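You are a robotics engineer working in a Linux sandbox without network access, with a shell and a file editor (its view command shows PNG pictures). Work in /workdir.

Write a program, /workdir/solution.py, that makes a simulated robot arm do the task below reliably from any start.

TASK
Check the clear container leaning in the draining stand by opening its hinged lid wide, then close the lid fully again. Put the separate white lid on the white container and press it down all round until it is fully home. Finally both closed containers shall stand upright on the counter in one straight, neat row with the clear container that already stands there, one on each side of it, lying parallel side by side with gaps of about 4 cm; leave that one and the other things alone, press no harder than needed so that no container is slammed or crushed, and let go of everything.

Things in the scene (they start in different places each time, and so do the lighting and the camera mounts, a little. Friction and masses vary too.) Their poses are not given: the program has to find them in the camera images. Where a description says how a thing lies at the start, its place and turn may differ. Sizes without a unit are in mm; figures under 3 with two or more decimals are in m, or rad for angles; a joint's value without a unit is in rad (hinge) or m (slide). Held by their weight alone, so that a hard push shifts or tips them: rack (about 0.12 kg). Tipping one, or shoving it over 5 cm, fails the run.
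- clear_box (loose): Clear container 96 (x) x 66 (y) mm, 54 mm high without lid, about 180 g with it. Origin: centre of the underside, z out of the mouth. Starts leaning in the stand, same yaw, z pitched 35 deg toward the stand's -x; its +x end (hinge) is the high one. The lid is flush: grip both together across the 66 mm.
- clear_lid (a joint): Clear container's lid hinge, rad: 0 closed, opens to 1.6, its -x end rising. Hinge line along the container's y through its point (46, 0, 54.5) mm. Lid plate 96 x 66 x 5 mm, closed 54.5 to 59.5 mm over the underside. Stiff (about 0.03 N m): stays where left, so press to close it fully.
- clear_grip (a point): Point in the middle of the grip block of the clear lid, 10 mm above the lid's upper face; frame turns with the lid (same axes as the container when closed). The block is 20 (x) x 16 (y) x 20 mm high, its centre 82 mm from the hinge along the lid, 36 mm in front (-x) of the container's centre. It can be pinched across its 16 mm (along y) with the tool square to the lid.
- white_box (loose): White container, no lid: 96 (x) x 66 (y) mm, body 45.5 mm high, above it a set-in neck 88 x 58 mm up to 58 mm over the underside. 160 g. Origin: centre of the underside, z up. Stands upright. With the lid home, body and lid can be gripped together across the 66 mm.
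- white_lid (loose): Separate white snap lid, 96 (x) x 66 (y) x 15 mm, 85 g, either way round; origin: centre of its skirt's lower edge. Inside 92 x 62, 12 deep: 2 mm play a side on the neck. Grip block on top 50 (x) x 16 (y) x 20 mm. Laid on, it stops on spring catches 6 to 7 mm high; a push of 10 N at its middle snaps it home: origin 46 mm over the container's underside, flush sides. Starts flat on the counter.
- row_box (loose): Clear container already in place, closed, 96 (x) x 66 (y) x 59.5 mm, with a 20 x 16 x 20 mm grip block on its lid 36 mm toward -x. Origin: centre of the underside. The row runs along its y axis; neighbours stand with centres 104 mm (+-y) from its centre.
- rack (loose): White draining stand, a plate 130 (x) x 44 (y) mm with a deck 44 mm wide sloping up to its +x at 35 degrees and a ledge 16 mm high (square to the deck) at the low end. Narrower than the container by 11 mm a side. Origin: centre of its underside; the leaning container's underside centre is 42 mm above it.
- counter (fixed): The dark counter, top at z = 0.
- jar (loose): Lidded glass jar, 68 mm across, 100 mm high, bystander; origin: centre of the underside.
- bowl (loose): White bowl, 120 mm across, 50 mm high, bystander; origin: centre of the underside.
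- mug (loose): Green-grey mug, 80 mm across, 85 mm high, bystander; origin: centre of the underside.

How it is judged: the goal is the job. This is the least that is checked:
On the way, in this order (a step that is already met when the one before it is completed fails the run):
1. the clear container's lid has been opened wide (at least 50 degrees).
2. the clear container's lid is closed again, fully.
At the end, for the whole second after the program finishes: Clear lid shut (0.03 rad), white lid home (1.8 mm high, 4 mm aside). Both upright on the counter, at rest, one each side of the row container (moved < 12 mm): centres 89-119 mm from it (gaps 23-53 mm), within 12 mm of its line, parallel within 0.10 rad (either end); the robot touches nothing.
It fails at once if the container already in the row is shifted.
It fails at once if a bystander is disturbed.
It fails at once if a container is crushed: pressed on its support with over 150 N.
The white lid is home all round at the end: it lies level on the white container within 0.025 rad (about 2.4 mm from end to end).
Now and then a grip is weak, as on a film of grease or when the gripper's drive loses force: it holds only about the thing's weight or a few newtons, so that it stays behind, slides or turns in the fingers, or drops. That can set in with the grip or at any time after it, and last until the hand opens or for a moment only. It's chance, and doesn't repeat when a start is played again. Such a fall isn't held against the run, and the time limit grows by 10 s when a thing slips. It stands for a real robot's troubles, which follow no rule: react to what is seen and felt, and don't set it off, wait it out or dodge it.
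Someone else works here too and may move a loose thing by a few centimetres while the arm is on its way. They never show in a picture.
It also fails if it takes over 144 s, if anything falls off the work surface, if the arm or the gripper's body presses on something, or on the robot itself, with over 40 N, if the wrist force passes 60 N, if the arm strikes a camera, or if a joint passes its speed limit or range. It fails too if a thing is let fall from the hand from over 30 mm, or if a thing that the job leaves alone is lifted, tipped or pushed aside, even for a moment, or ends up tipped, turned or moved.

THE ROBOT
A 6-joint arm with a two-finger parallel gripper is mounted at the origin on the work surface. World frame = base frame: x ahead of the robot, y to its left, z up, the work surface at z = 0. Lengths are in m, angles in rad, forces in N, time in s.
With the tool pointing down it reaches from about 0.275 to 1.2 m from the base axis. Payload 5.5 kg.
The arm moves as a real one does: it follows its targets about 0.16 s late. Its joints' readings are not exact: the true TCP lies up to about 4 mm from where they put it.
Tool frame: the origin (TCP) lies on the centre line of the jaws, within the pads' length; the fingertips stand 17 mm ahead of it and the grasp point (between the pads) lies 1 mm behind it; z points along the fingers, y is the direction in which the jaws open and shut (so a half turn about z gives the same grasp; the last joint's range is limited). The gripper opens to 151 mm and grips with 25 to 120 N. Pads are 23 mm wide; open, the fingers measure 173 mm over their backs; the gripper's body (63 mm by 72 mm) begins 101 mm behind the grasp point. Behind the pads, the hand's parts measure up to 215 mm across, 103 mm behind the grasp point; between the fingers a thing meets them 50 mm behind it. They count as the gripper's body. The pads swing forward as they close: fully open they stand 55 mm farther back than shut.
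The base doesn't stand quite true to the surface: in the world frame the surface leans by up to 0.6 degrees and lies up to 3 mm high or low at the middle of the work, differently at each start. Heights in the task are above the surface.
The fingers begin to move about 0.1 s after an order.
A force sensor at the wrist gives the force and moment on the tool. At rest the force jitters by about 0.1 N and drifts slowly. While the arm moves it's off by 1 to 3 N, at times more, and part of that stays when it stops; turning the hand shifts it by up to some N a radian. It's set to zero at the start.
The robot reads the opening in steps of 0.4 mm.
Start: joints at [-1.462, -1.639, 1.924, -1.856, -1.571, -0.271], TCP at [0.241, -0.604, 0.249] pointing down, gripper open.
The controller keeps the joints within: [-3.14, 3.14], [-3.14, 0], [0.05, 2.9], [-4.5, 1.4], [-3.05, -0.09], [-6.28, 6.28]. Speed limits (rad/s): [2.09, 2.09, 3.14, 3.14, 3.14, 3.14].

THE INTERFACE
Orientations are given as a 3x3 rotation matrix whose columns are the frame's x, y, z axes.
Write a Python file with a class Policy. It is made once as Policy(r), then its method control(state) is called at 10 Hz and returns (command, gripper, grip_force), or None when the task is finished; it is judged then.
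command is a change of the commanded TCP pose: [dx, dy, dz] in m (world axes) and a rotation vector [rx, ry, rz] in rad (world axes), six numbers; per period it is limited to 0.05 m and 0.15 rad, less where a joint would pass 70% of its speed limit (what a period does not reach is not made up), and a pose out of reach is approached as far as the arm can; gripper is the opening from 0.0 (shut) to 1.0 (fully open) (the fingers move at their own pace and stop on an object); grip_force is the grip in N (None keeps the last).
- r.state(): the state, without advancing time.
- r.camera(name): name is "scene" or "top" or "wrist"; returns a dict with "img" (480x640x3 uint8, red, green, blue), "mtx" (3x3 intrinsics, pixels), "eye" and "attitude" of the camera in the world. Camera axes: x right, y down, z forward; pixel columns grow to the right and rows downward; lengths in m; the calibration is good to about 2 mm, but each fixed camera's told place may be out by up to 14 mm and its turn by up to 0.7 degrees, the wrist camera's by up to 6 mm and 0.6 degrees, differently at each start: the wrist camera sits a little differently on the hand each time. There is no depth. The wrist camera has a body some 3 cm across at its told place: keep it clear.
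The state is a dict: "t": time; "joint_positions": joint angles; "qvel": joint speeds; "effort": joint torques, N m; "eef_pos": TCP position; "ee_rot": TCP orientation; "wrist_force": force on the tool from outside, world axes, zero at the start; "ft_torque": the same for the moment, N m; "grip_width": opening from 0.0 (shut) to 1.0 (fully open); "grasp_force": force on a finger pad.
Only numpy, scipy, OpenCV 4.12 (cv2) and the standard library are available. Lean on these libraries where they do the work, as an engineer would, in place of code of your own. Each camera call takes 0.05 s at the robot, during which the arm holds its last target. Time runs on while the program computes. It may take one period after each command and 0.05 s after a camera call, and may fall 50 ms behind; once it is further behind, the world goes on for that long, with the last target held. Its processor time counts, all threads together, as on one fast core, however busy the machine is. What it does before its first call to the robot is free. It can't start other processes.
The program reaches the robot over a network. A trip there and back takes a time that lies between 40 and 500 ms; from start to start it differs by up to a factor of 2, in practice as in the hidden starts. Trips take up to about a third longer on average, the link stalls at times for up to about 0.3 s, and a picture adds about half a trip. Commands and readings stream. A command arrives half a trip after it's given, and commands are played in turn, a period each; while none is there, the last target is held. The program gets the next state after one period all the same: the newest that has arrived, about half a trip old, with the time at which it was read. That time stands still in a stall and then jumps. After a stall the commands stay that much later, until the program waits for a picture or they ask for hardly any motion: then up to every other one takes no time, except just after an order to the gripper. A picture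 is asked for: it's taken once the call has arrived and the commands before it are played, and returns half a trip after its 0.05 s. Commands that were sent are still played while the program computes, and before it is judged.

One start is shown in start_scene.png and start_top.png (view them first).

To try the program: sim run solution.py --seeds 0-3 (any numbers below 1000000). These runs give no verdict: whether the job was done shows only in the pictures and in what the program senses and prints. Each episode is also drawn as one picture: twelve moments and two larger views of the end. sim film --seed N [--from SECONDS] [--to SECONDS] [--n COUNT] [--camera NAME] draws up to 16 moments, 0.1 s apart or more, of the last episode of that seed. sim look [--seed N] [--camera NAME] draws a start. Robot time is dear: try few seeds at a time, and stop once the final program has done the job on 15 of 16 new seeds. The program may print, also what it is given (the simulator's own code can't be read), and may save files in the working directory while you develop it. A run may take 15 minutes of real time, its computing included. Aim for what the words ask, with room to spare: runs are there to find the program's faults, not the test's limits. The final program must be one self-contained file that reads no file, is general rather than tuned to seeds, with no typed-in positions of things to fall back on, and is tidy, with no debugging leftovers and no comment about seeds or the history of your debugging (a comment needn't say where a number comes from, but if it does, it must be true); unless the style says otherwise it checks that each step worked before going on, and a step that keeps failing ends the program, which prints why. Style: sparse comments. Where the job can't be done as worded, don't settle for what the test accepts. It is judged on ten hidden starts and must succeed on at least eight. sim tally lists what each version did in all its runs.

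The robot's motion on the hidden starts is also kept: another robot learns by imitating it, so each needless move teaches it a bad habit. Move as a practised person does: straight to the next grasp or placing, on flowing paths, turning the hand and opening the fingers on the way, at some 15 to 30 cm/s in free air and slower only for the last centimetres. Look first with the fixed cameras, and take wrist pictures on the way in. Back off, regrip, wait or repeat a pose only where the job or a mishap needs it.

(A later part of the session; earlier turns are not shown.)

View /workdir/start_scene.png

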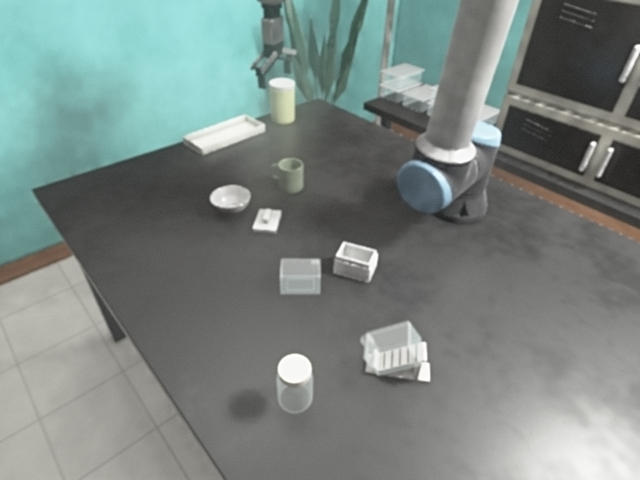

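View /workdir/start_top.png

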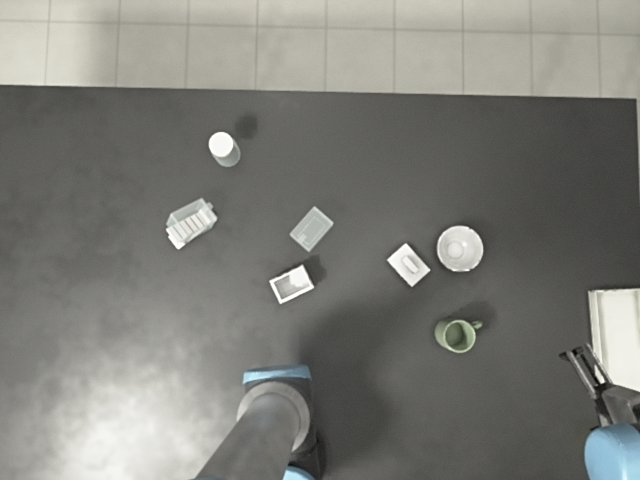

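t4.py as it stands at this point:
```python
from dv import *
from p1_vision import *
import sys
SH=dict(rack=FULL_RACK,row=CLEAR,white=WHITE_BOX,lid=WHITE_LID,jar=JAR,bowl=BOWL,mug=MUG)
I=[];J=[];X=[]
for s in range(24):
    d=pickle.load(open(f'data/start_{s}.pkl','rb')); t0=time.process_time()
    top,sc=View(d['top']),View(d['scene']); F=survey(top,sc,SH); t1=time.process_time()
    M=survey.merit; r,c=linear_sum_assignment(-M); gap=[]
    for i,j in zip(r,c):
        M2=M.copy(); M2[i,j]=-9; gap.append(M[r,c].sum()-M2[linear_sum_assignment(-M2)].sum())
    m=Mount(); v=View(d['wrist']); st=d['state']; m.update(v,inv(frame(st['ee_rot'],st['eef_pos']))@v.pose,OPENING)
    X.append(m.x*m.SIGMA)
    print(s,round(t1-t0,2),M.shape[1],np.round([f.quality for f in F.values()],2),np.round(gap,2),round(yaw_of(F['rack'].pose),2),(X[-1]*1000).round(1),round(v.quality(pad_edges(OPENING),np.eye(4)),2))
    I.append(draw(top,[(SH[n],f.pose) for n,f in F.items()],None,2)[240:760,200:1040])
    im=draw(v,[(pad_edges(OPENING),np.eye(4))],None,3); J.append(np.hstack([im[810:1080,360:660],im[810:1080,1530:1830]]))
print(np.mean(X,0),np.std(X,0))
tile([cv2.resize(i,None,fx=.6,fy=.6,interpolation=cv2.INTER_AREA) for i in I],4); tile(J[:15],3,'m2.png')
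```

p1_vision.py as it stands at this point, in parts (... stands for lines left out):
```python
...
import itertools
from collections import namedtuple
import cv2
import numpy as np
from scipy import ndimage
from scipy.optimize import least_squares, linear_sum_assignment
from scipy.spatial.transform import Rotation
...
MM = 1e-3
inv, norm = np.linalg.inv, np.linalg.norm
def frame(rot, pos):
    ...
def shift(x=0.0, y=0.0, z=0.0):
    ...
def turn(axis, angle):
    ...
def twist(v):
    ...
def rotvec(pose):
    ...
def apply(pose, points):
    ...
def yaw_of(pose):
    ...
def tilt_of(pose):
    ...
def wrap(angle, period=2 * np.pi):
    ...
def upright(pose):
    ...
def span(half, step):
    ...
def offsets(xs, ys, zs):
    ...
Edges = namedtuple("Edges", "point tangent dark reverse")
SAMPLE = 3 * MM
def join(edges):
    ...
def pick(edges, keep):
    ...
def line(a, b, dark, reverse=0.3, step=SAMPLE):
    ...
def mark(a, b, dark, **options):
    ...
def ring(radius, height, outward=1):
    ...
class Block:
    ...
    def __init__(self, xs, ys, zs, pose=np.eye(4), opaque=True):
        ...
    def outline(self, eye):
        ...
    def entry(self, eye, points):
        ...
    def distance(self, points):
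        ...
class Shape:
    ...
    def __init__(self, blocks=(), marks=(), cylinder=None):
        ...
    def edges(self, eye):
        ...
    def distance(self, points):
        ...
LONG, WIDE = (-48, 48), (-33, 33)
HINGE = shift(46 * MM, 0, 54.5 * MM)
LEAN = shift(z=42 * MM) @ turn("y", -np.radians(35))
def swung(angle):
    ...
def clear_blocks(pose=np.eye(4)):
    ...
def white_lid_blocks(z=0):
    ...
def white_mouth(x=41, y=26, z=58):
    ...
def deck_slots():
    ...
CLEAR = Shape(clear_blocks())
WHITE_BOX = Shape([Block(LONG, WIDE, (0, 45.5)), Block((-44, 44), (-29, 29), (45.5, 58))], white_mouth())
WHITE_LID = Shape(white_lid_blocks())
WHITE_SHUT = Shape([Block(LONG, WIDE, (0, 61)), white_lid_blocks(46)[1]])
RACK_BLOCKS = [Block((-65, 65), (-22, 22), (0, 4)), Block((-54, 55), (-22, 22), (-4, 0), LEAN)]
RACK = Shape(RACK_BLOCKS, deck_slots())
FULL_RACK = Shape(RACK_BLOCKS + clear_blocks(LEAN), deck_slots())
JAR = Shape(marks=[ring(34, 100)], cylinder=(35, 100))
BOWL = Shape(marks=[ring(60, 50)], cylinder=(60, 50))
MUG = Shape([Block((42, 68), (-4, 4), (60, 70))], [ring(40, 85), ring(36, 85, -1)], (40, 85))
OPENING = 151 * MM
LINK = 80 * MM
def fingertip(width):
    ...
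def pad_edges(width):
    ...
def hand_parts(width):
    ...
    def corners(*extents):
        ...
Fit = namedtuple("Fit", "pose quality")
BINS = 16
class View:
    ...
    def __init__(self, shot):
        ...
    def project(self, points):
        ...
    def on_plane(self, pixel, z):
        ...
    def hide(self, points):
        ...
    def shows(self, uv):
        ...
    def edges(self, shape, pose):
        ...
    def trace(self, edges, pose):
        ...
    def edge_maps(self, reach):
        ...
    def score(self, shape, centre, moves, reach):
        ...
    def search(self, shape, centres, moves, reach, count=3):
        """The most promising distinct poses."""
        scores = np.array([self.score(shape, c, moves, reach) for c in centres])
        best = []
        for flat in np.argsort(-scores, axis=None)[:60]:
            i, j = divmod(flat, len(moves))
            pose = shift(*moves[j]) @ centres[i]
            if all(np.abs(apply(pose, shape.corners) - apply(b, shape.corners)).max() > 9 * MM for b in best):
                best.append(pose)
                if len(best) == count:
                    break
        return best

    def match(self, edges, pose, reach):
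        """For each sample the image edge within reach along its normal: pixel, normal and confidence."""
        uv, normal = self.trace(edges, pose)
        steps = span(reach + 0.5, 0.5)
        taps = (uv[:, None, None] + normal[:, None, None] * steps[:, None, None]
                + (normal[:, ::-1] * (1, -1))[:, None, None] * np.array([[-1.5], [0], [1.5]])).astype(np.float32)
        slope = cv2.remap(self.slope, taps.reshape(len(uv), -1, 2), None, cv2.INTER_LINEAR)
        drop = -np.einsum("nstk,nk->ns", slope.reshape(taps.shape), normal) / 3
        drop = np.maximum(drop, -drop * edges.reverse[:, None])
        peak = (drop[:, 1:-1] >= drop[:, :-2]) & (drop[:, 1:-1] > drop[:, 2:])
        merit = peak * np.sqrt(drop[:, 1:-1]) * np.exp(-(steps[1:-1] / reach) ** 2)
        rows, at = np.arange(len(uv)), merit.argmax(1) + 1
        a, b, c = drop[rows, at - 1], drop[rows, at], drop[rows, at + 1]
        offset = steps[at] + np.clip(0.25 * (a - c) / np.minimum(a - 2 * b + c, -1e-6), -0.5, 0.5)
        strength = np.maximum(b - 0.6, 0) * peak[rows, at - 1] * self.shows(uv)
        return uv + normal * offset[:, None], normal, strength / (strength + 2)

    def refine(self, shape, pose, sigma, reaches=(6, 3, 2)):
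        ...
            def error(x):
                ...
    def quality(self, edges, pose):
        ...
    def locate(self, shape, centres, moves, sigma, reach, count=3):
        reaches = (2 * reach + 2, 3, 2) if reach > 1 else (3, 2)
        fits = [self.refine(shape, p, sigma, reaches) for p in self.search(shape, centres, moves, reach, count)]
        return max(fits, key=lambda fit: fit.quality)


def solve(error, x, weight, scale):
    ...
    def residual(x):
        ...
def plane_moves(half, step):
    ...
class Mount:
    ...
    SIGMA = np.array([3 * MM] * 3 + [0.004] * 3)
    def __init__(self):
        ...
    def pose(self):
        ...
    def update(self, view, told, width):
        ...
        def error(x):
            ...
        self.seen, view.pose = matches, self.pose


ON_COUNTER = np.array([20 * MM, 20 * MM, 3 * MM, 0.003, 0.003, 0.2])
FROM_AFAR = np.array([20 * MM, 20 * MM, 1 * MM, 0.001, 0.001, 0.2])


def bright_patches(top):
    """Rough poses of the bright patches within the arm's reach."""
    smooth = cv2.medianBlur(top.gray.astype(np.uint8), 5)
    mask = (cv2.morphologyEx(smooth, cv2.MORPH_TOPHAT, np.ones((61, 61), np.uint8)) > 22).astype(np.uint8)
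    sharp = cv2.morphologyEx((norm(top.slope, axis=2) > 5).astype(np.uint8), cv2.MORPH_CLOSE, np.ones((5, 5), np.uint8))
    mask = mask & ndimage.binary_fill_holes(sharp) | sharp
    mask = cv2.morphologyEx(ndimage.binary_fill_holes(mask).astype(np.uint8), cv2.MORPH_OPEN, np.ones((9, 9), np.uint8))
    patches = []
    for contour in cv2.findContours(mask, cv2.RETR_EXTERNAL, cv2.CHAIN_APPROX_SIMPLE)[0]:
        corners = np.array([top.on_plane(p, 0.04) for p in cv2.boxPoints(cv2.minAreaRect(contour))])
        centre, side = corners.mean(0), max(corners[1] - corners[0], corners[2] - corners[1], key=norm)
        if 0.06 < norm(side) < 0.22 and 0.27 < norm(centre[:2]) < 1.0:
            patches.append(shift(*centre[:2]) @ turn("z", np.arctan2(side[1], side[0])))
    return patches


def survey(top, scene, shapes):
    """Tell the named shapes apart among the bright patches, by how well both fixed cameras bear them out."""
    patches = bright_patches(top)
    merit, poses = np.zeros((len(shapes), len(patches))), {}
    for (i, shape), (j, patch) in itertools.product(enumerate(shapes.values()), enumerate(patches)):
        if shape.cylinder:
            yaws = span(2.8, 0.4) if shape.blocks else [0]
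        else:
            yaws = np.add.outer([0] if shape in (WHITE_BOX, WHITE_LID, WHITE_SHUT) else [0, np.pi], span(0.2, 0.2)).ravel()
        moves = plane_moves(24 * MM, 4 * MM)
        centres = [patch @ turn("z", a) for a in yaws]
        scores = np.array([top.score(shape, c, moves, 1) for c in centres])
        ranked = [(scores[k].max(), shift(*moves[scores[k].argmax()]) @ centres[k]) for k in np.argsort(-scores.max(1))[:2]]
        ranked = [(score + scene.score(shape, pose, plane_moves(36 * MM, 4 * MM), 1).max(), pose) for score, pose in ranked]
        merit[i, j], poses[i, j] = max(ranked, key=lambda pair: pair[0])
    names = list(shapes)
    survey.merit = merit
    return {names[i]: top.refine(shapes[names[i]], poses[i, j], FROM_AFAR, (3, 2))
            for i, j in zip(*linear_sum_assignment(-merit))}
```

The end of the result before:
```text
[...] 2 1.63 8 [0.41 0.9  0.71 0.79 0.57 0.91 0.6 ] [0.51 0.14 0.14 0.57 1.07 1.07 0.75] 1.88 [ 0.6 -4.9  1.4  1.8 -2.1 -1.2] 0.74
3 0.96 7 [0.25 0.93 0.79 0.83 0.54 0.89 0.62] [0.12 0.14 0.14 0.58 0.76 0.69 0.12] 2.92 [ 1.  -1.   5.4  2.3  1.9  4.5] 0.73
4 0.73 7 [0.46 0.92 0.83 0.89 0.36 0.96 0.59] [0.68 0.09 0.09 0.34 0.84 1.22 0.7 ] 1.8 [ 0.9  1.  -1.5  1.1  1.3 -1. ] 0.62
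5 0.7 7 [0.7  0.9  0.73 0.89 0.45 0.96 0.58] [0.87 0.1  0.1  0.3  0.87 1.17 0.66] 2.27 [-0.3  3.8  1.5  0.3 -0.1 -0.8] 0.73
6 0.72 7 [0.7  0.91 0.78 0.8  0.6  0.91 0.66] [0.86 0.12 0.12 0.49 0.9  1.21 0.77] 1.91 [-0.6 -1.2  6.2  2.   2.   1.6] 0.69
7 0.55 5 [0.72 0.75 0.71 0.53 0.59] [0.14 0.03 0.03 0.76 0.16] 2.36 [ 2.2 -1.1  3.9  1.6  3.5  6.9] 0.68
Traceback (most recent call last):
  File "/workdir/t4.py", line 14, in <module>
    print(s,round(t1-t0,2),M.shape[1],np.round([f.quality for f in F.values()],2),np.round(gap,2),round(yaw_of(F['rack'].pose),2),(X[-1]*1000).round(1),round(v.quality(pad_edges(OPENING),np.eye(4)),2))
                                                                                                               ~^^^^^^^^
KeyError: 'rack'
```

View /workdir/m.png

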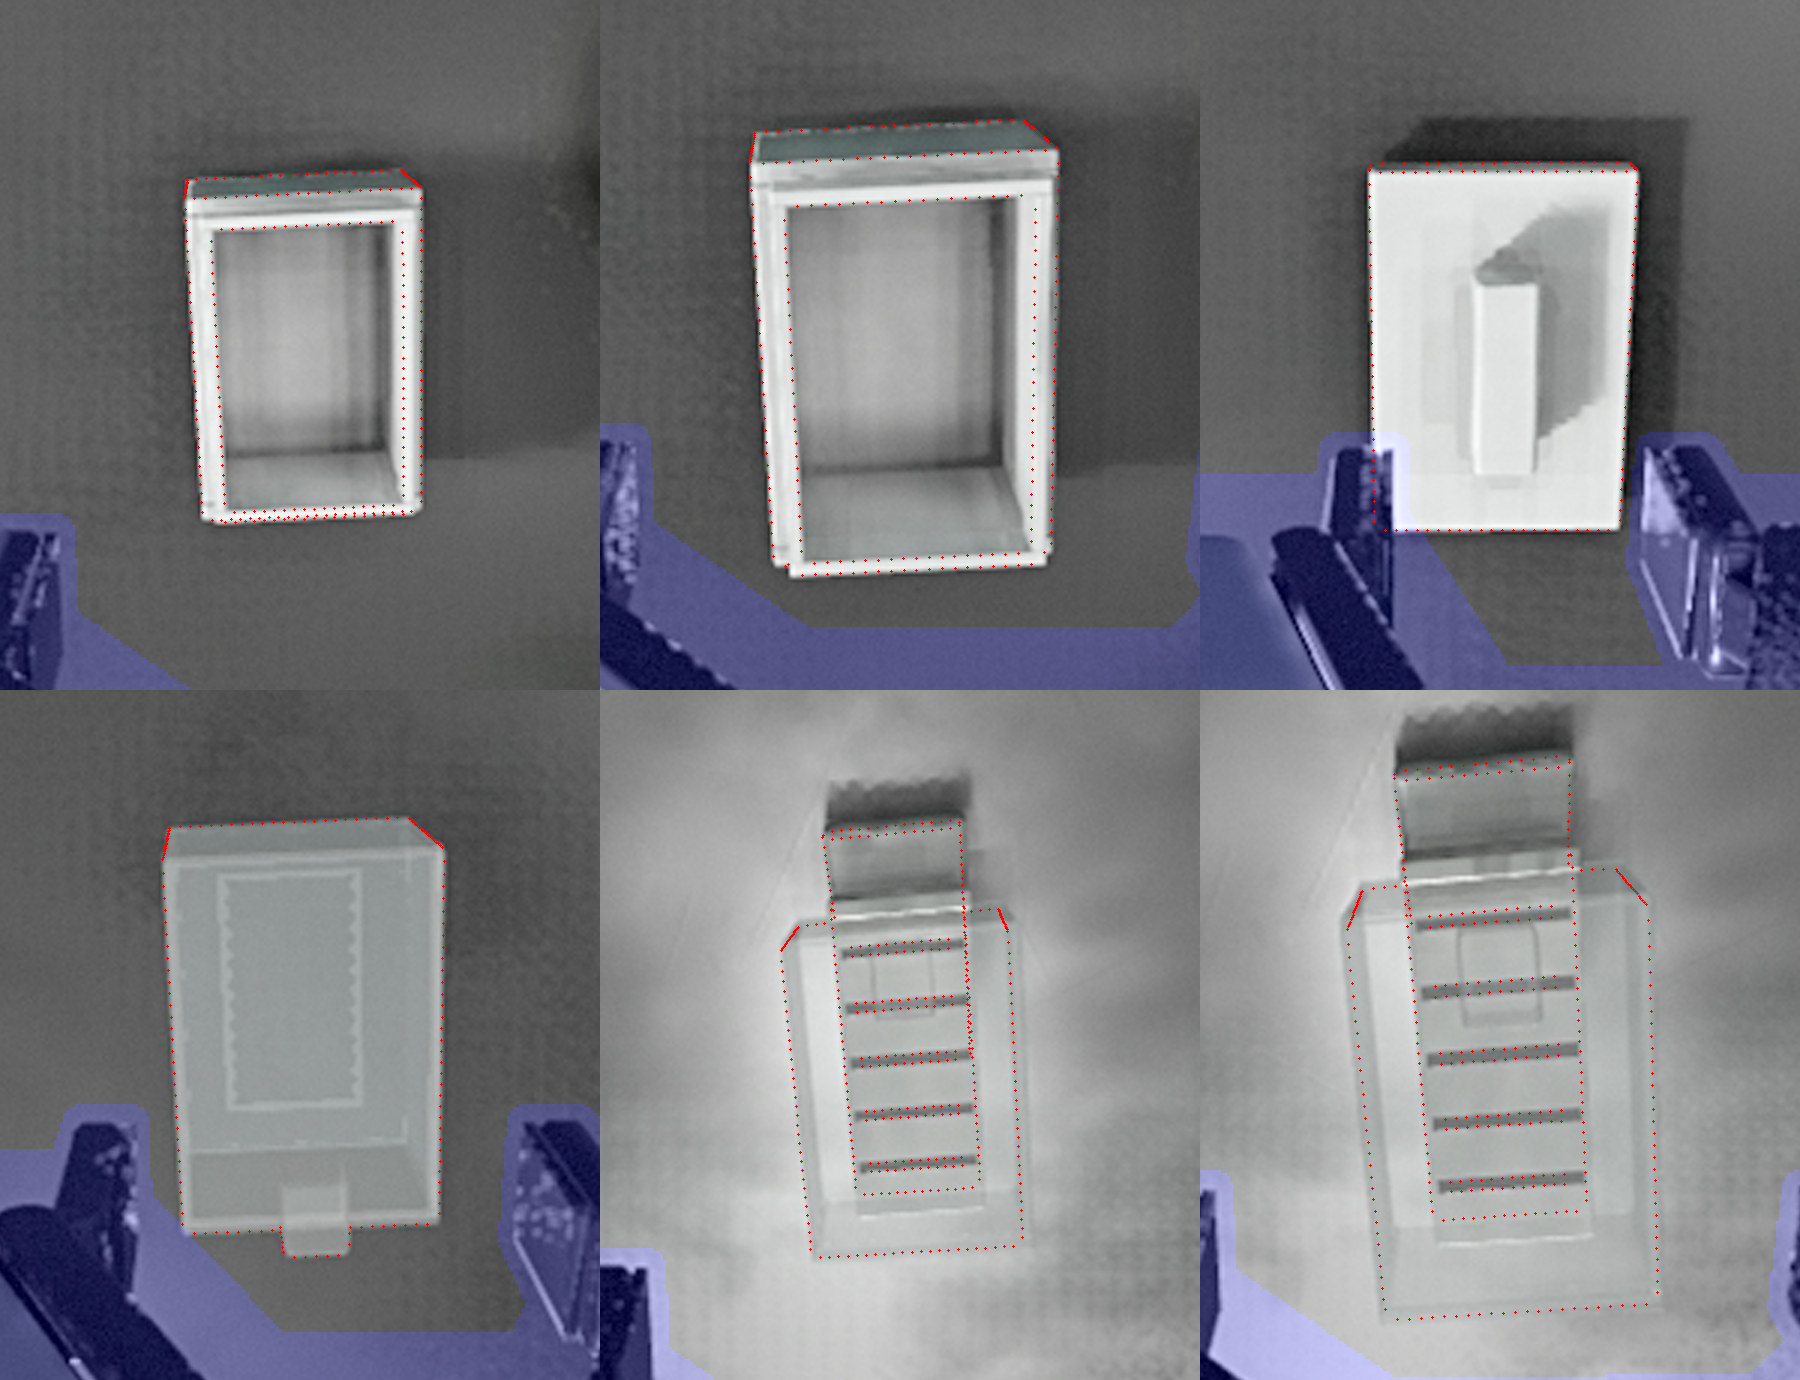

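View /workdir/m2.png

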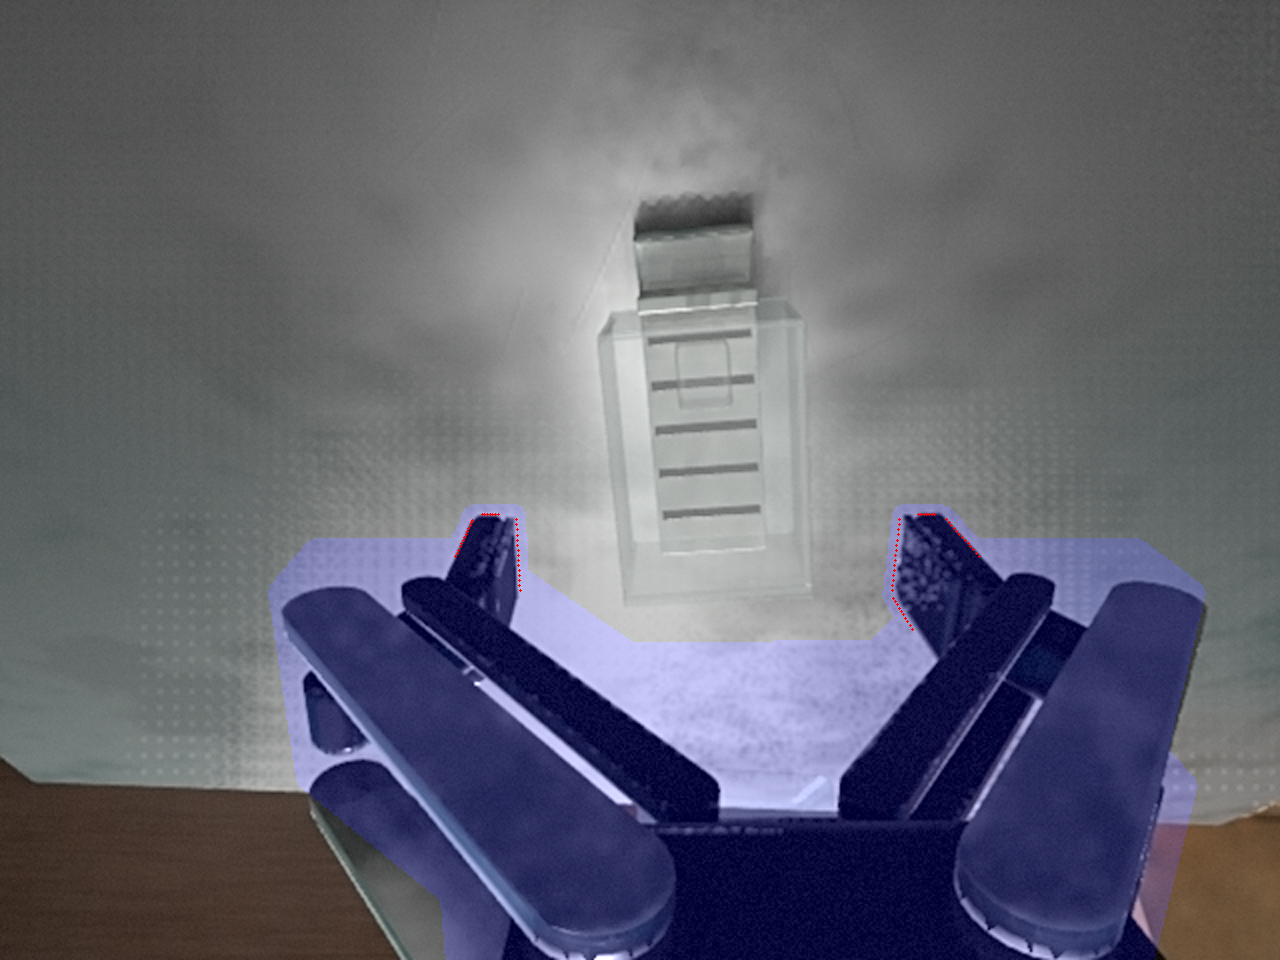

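```bash
cd /workdir; python3 - <<'E'
s=open('p1_vision.py').read()
a=s.index("def bright_patches")
s=s[:a]+'''def bright_patches(top):
    """Rough pose and brightness of each bright, sharply outlined patch within the arm's reach."""
    rise = cv2.morphologyEx(cv2.medianBlur(top.gray.astype(np.uint8), 5), cv2.MORPH_TOPHAT, np.ones((61, 61), np.uint8))
    steep = cv2.dilate(norm(top.slope, axis=2), np.ones((5, 5), np.uint8))
    patches = []
    for level in (25, 45, 70, 100):
        mask = cv2.morphologyEx((rise > level).astype(np.uint8), cv2.MORPH_OPEN, np.ones((2, 2), np.uint8))
        for contour in cv2.findContours(mask, cv2.RETR_EXTERNAL, cv2.CHAIN_APPROX_NONE)[0]:
            if cv2.contourArea(contour) < 400 or np.percentile(steep[contour[:, 0, 1], contour[:, 0, 0]], 25) < 4:
                continue
            rect = cv2.minAreaRect(contour)
            corners = np.array([top.on_plane(p, 0.04) for p in cv2.boxPoints(rect)])
            centre, side = corners.mean(0), max(corners[1] - corners[0], corners[2] - corners[1], key=norm)
            new = all(norm(pose[:2, 3] - centre[:2]) > 0.035 for pose, _ in patches)
            if new and norm(side) < 0.18 and 0.27 < norm(centre[:2]) < 1.0:
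                inside = cv2.drawContours(np.zeros_like(mask), [contour], 0, 1, -1) > 0
                patches.append((shift(*centre[:2]) @ turn("z", np.arctan2(side[1], side[0])),
                                np.percentile(top.gray[inside], 85)))
    return patches


def survey(top, scene, shapes):
    """Tell the named shapes apart among the bright patches, by how well both fixed cameras bear them out."""
    patches = bright_patches(top)
    merit, poses = np.zeros((len(shapes), len(patches))), {}
    moves, scene_moves = plane_moves(24 * MM, 4 * MM), plane_moves(36 * MM, 4 * MM)
    for (i, shape), (j, (patch, brightness)) in itertools.product(enumerate(shapes.values()), enumerate(patches)):
        white = shape in (WHITE_BOX, WHITE_LID, WHITE_SHUT)
        if shape.cylinder:
            yaws = span(2.8, 0.4) if shape.blocks else [0]
        else:
            yaws = np.add.outer([0] if white else [0, np.pi], span(0.45 if shape is FULL_RACK else 0.15, 0.15)).ravel()
        ranked = [(score + scene.score(shape, pose, scene_moves, 1).max(), pose)
                  for score, pose in top.search(shape, [patch @ turn("z", a) for a in yaws], moves, 1, 2)]
        merit[i, j], poses[i, j] = max(ranked, key=lambda pair: pair[0])
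        merit[i, j] += white * min(brightness, 230) / 250
    names = list(shapes)
    survey.merit = merit
    return {names[i]: top.refine(shapes[names[i]], poses[i, j], FROM_AFAR, (3, 2))
            for i, j in zip(*linear_sum_assignment(-merit))}
'''
a=s.index('        """The most promising'); b=s.index("    def match(")
s=s[:a]+'''        """Score and pose of the most promising of the centres, each at its best move."""
        scores = np.array([self.score(shape, c, moves, reach) for c in centres])
        return [(scores[i].max(), shift(*moves[scores[i].argmax()]) @ centres[i])
                for i in np.argsort(-scores.max(1))[:count]]

'''+s[b:]
s=s.replace("for p in self.search(","for _, p in self.search(")
open('p1_vision.py','w').write(s)
E
rm m.png m2.png; python3 t4.py
```

View /workdir/m.png

View /workdir/m2.png

```text
0 1.14 8 [0.64 0.91 0.73 0.82 0.5  0.92 0.61] [0.78 0.28 0.28 0.51 0.82 0.96 0.37] 1.82 [-0.5 -4.3  2.7  0.3  3.7 10.1] 0.66
1 1.2 7 [0.66 0.9  0.81 0.9  0.42 0.96 0.65] [0.9  0.32 0.32 0.65 0.98 1.43 0.98] 2.52 [ 5.1 -3.6  2.6  3.8  1.1 -0.9] 0.63
2 1.57 9 [0.67 0.9  0.71 0.78 0.56 0.91 0.6 ] [0.88 0.32 0.32 0.65 0.96 1.07 0.58] 2.18 [ 0.6 -4.9  1.4  1.8 -2.1 -1.2] 0.74
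3 1.57 9 [0.67 0.93 0.79 0.83 0.51 0.89 0.59] [0.77 0.31 0.31 0.61 0.73 1.02 0.29] 2.42 [ 1.  -1.   5.4  2.3  1.9  4.5] 0.73
4 1.15 8 [0.73 0.92 0.83 0.89 0.35 0.96 0.59] [0.72 0.31 0.31 0.43 0.78 1.06 0.31] 2.0 [ 0.9  1.  -1.5  1.1  1.3 -1. ] 0.62
5 1.14 8 [0.7  0.9  0.74 0.89 0.45 0.96 0.56] [0.82 0.24 0.24 0.39 0.84 1.06 0.36] 2.27 [-0.3  3.8  1.5  0.3 -0.1 -0.8] 0.73
6 1.05 8 [0.7  0.91 0.78 0.81 0.61 0.91 0.59] [0.78 0.25 0.25 0.54 0.89 1.08 0.53] 1.91 [-0.6 -1.2  6.2  2.   2.   1.6] 0.69
7 0.87 7 [0.72 0.92 0.73 0.8  0.52 0.95 0.64] [0.92 0.31 0.31 0.58 0.77 1.28 0.77] 2.36 [ 2.2 -1.1  3.9  1.6  3.5  6.9] 0.68
8 1.11 8 [0.67 0.89 0.84 0.79 0.55 0.89 0.59] [0.69 0.26 0.26 0.48 0.65 1.09 0.31] 2.87 [ 2.7 -2.6  3.  -0.9  1.7 -2.7] 0.7
9 0.91 7 [0.68 0.92 0.64 0.86 0.41 0.92 0.62] [0.94 0.35 0.35 0.42 0.98 1.19 0.98] 2.73 [-1.2 -1.5  4.5 -1.4 -0.6  3.5] 0.69
10 1.34 9 [0.7  0.89 0.81 0.84 0.44 0.96 0.62] [0.74 0.29 0.29 0.52 0.76 1.06 0.48] 2.29 [ 4.4 -3.6 -1.  -2.1  4.4  5.4] 0.69
11 0.9 7 [0.72 0.91 0.84 0.86 0.43 0.93 0.56] [0.89 0.31 0.31 0.46 0.72 1.05 0.7 ] 2.22 [-0.8 -4.7 -0.   1.6 -1.4 -1.8] 0.76
12 1.29 7 [0.72 0.89 0.72 0.92 0.34 0.94 0.62] [0.87 0.35 0.35 0.58 0.91 1.08 0.91] 2.09 [ 1.8 -0.2  6.8  0.3  0.8  2.2] 0.71
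13 1.3 7 [0.73 0.89 0.72 0.86 0.45 0.92 0.61] [1.03 0.32 0.32 0.53 0.97 1.17 0.97] 2.45 [-2.1 -1.5  5.6 -0.7 -0.4  0.6] 0.66
14 1.07 7 [0.73 0.89 0.77 0.86 0.4  0.9  0.63] [0.96 0.31 0.31 0.38 0.95 1.21 0.95] 2.27 [-0.3 -4.1  2.7  0.5  1.1 -4.4] 0.63
15 1.2 8 [0.73 0.89 0.68 0.89 0.36 0.96 0.57] [0.94 0.29 0.29 0.48 0.98 1.12 0.5 ] 2.23 [ 6.5 -1.2  6.5 -0.1  1.4  0.3] 0.69
16 0.89 7 [0.73 0.88 0.75 0.86 0.35 0.88 0.6 ] [0.96 0.34 0.34 0.56 1.19 1.12 1.06] 2.0 [ 2.  -4.4  4.9  2.3 -0.7 -1.4] 0.71
17 0.95 7 [0.71 0.9  0.8  0.9  0.49 0.96 0.62] [0.97 0.4  0.4  0.48 0.95 1.3  0.95] 2.25 [ 1.9  1.8  7.3  0.7  0.8 -3. ] 0.63
18 0.92 7 [0.78 0.9  0.84 0.89 0.4  0.96 0.62] [1.02 0.36 0.36 0.54 0.99 1.21 0.99] 1.81 [ 0.5 -4.9  5.7  2.7 -1.2 -1.7] 0.74
19 0.87 7 [0.63 0.89 0.78 0.89 0.39 0.96 0.65] [0.87 0.27 0.27 0.38 0.69 1.22 0.66] 1.57 [ 4.2 -2.4  2.4 -1.  -0.3 -5.2] 0.68
20 1.2 9 [0.71 0.91 0.73 0.78 0.52 0.79 0.61] [0.62 0.25 0.25 0.53 0.8  0.82 0.48] 2.16 [ 0.9 -1.2  5.1  1.5  1.7  3.7] 0.68
21 0.9 7 [0.73 0.86 0.74 0.8  0.46 0.88 0.64] [0.77 0.26 0.26 0.54 0.89 1.21 0.81] 1.46 [ 0.8  0.5  5.1 -1.5 -1.   0.4] 0.72
22 1.01 7 [0.68 0.93 0.78 0.79 0.64 0.91 0.61] [0.97 0.17 0.17 0.64 0.82 1.33 0.82] 2.49 [ 0.  -2.5 -0.7 -0.7  1.3 -1.7] 0.65
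23 1.12 8 [0.6  0.9  0.78 0.83 0.51 0.88 0.62] [0.78 0.29 0.29 0.42 0.79 1.12 0.48] 1.76 [ 0.5 -3.1  6.4  1.8  0.5 -1.2] 0.71
[ 0.0013 -0.0019  0.0036  0.0007  0.0008  0.0005] [0.0021 0.0022 0.0026 0.0015 0.0016 0.0036]
```

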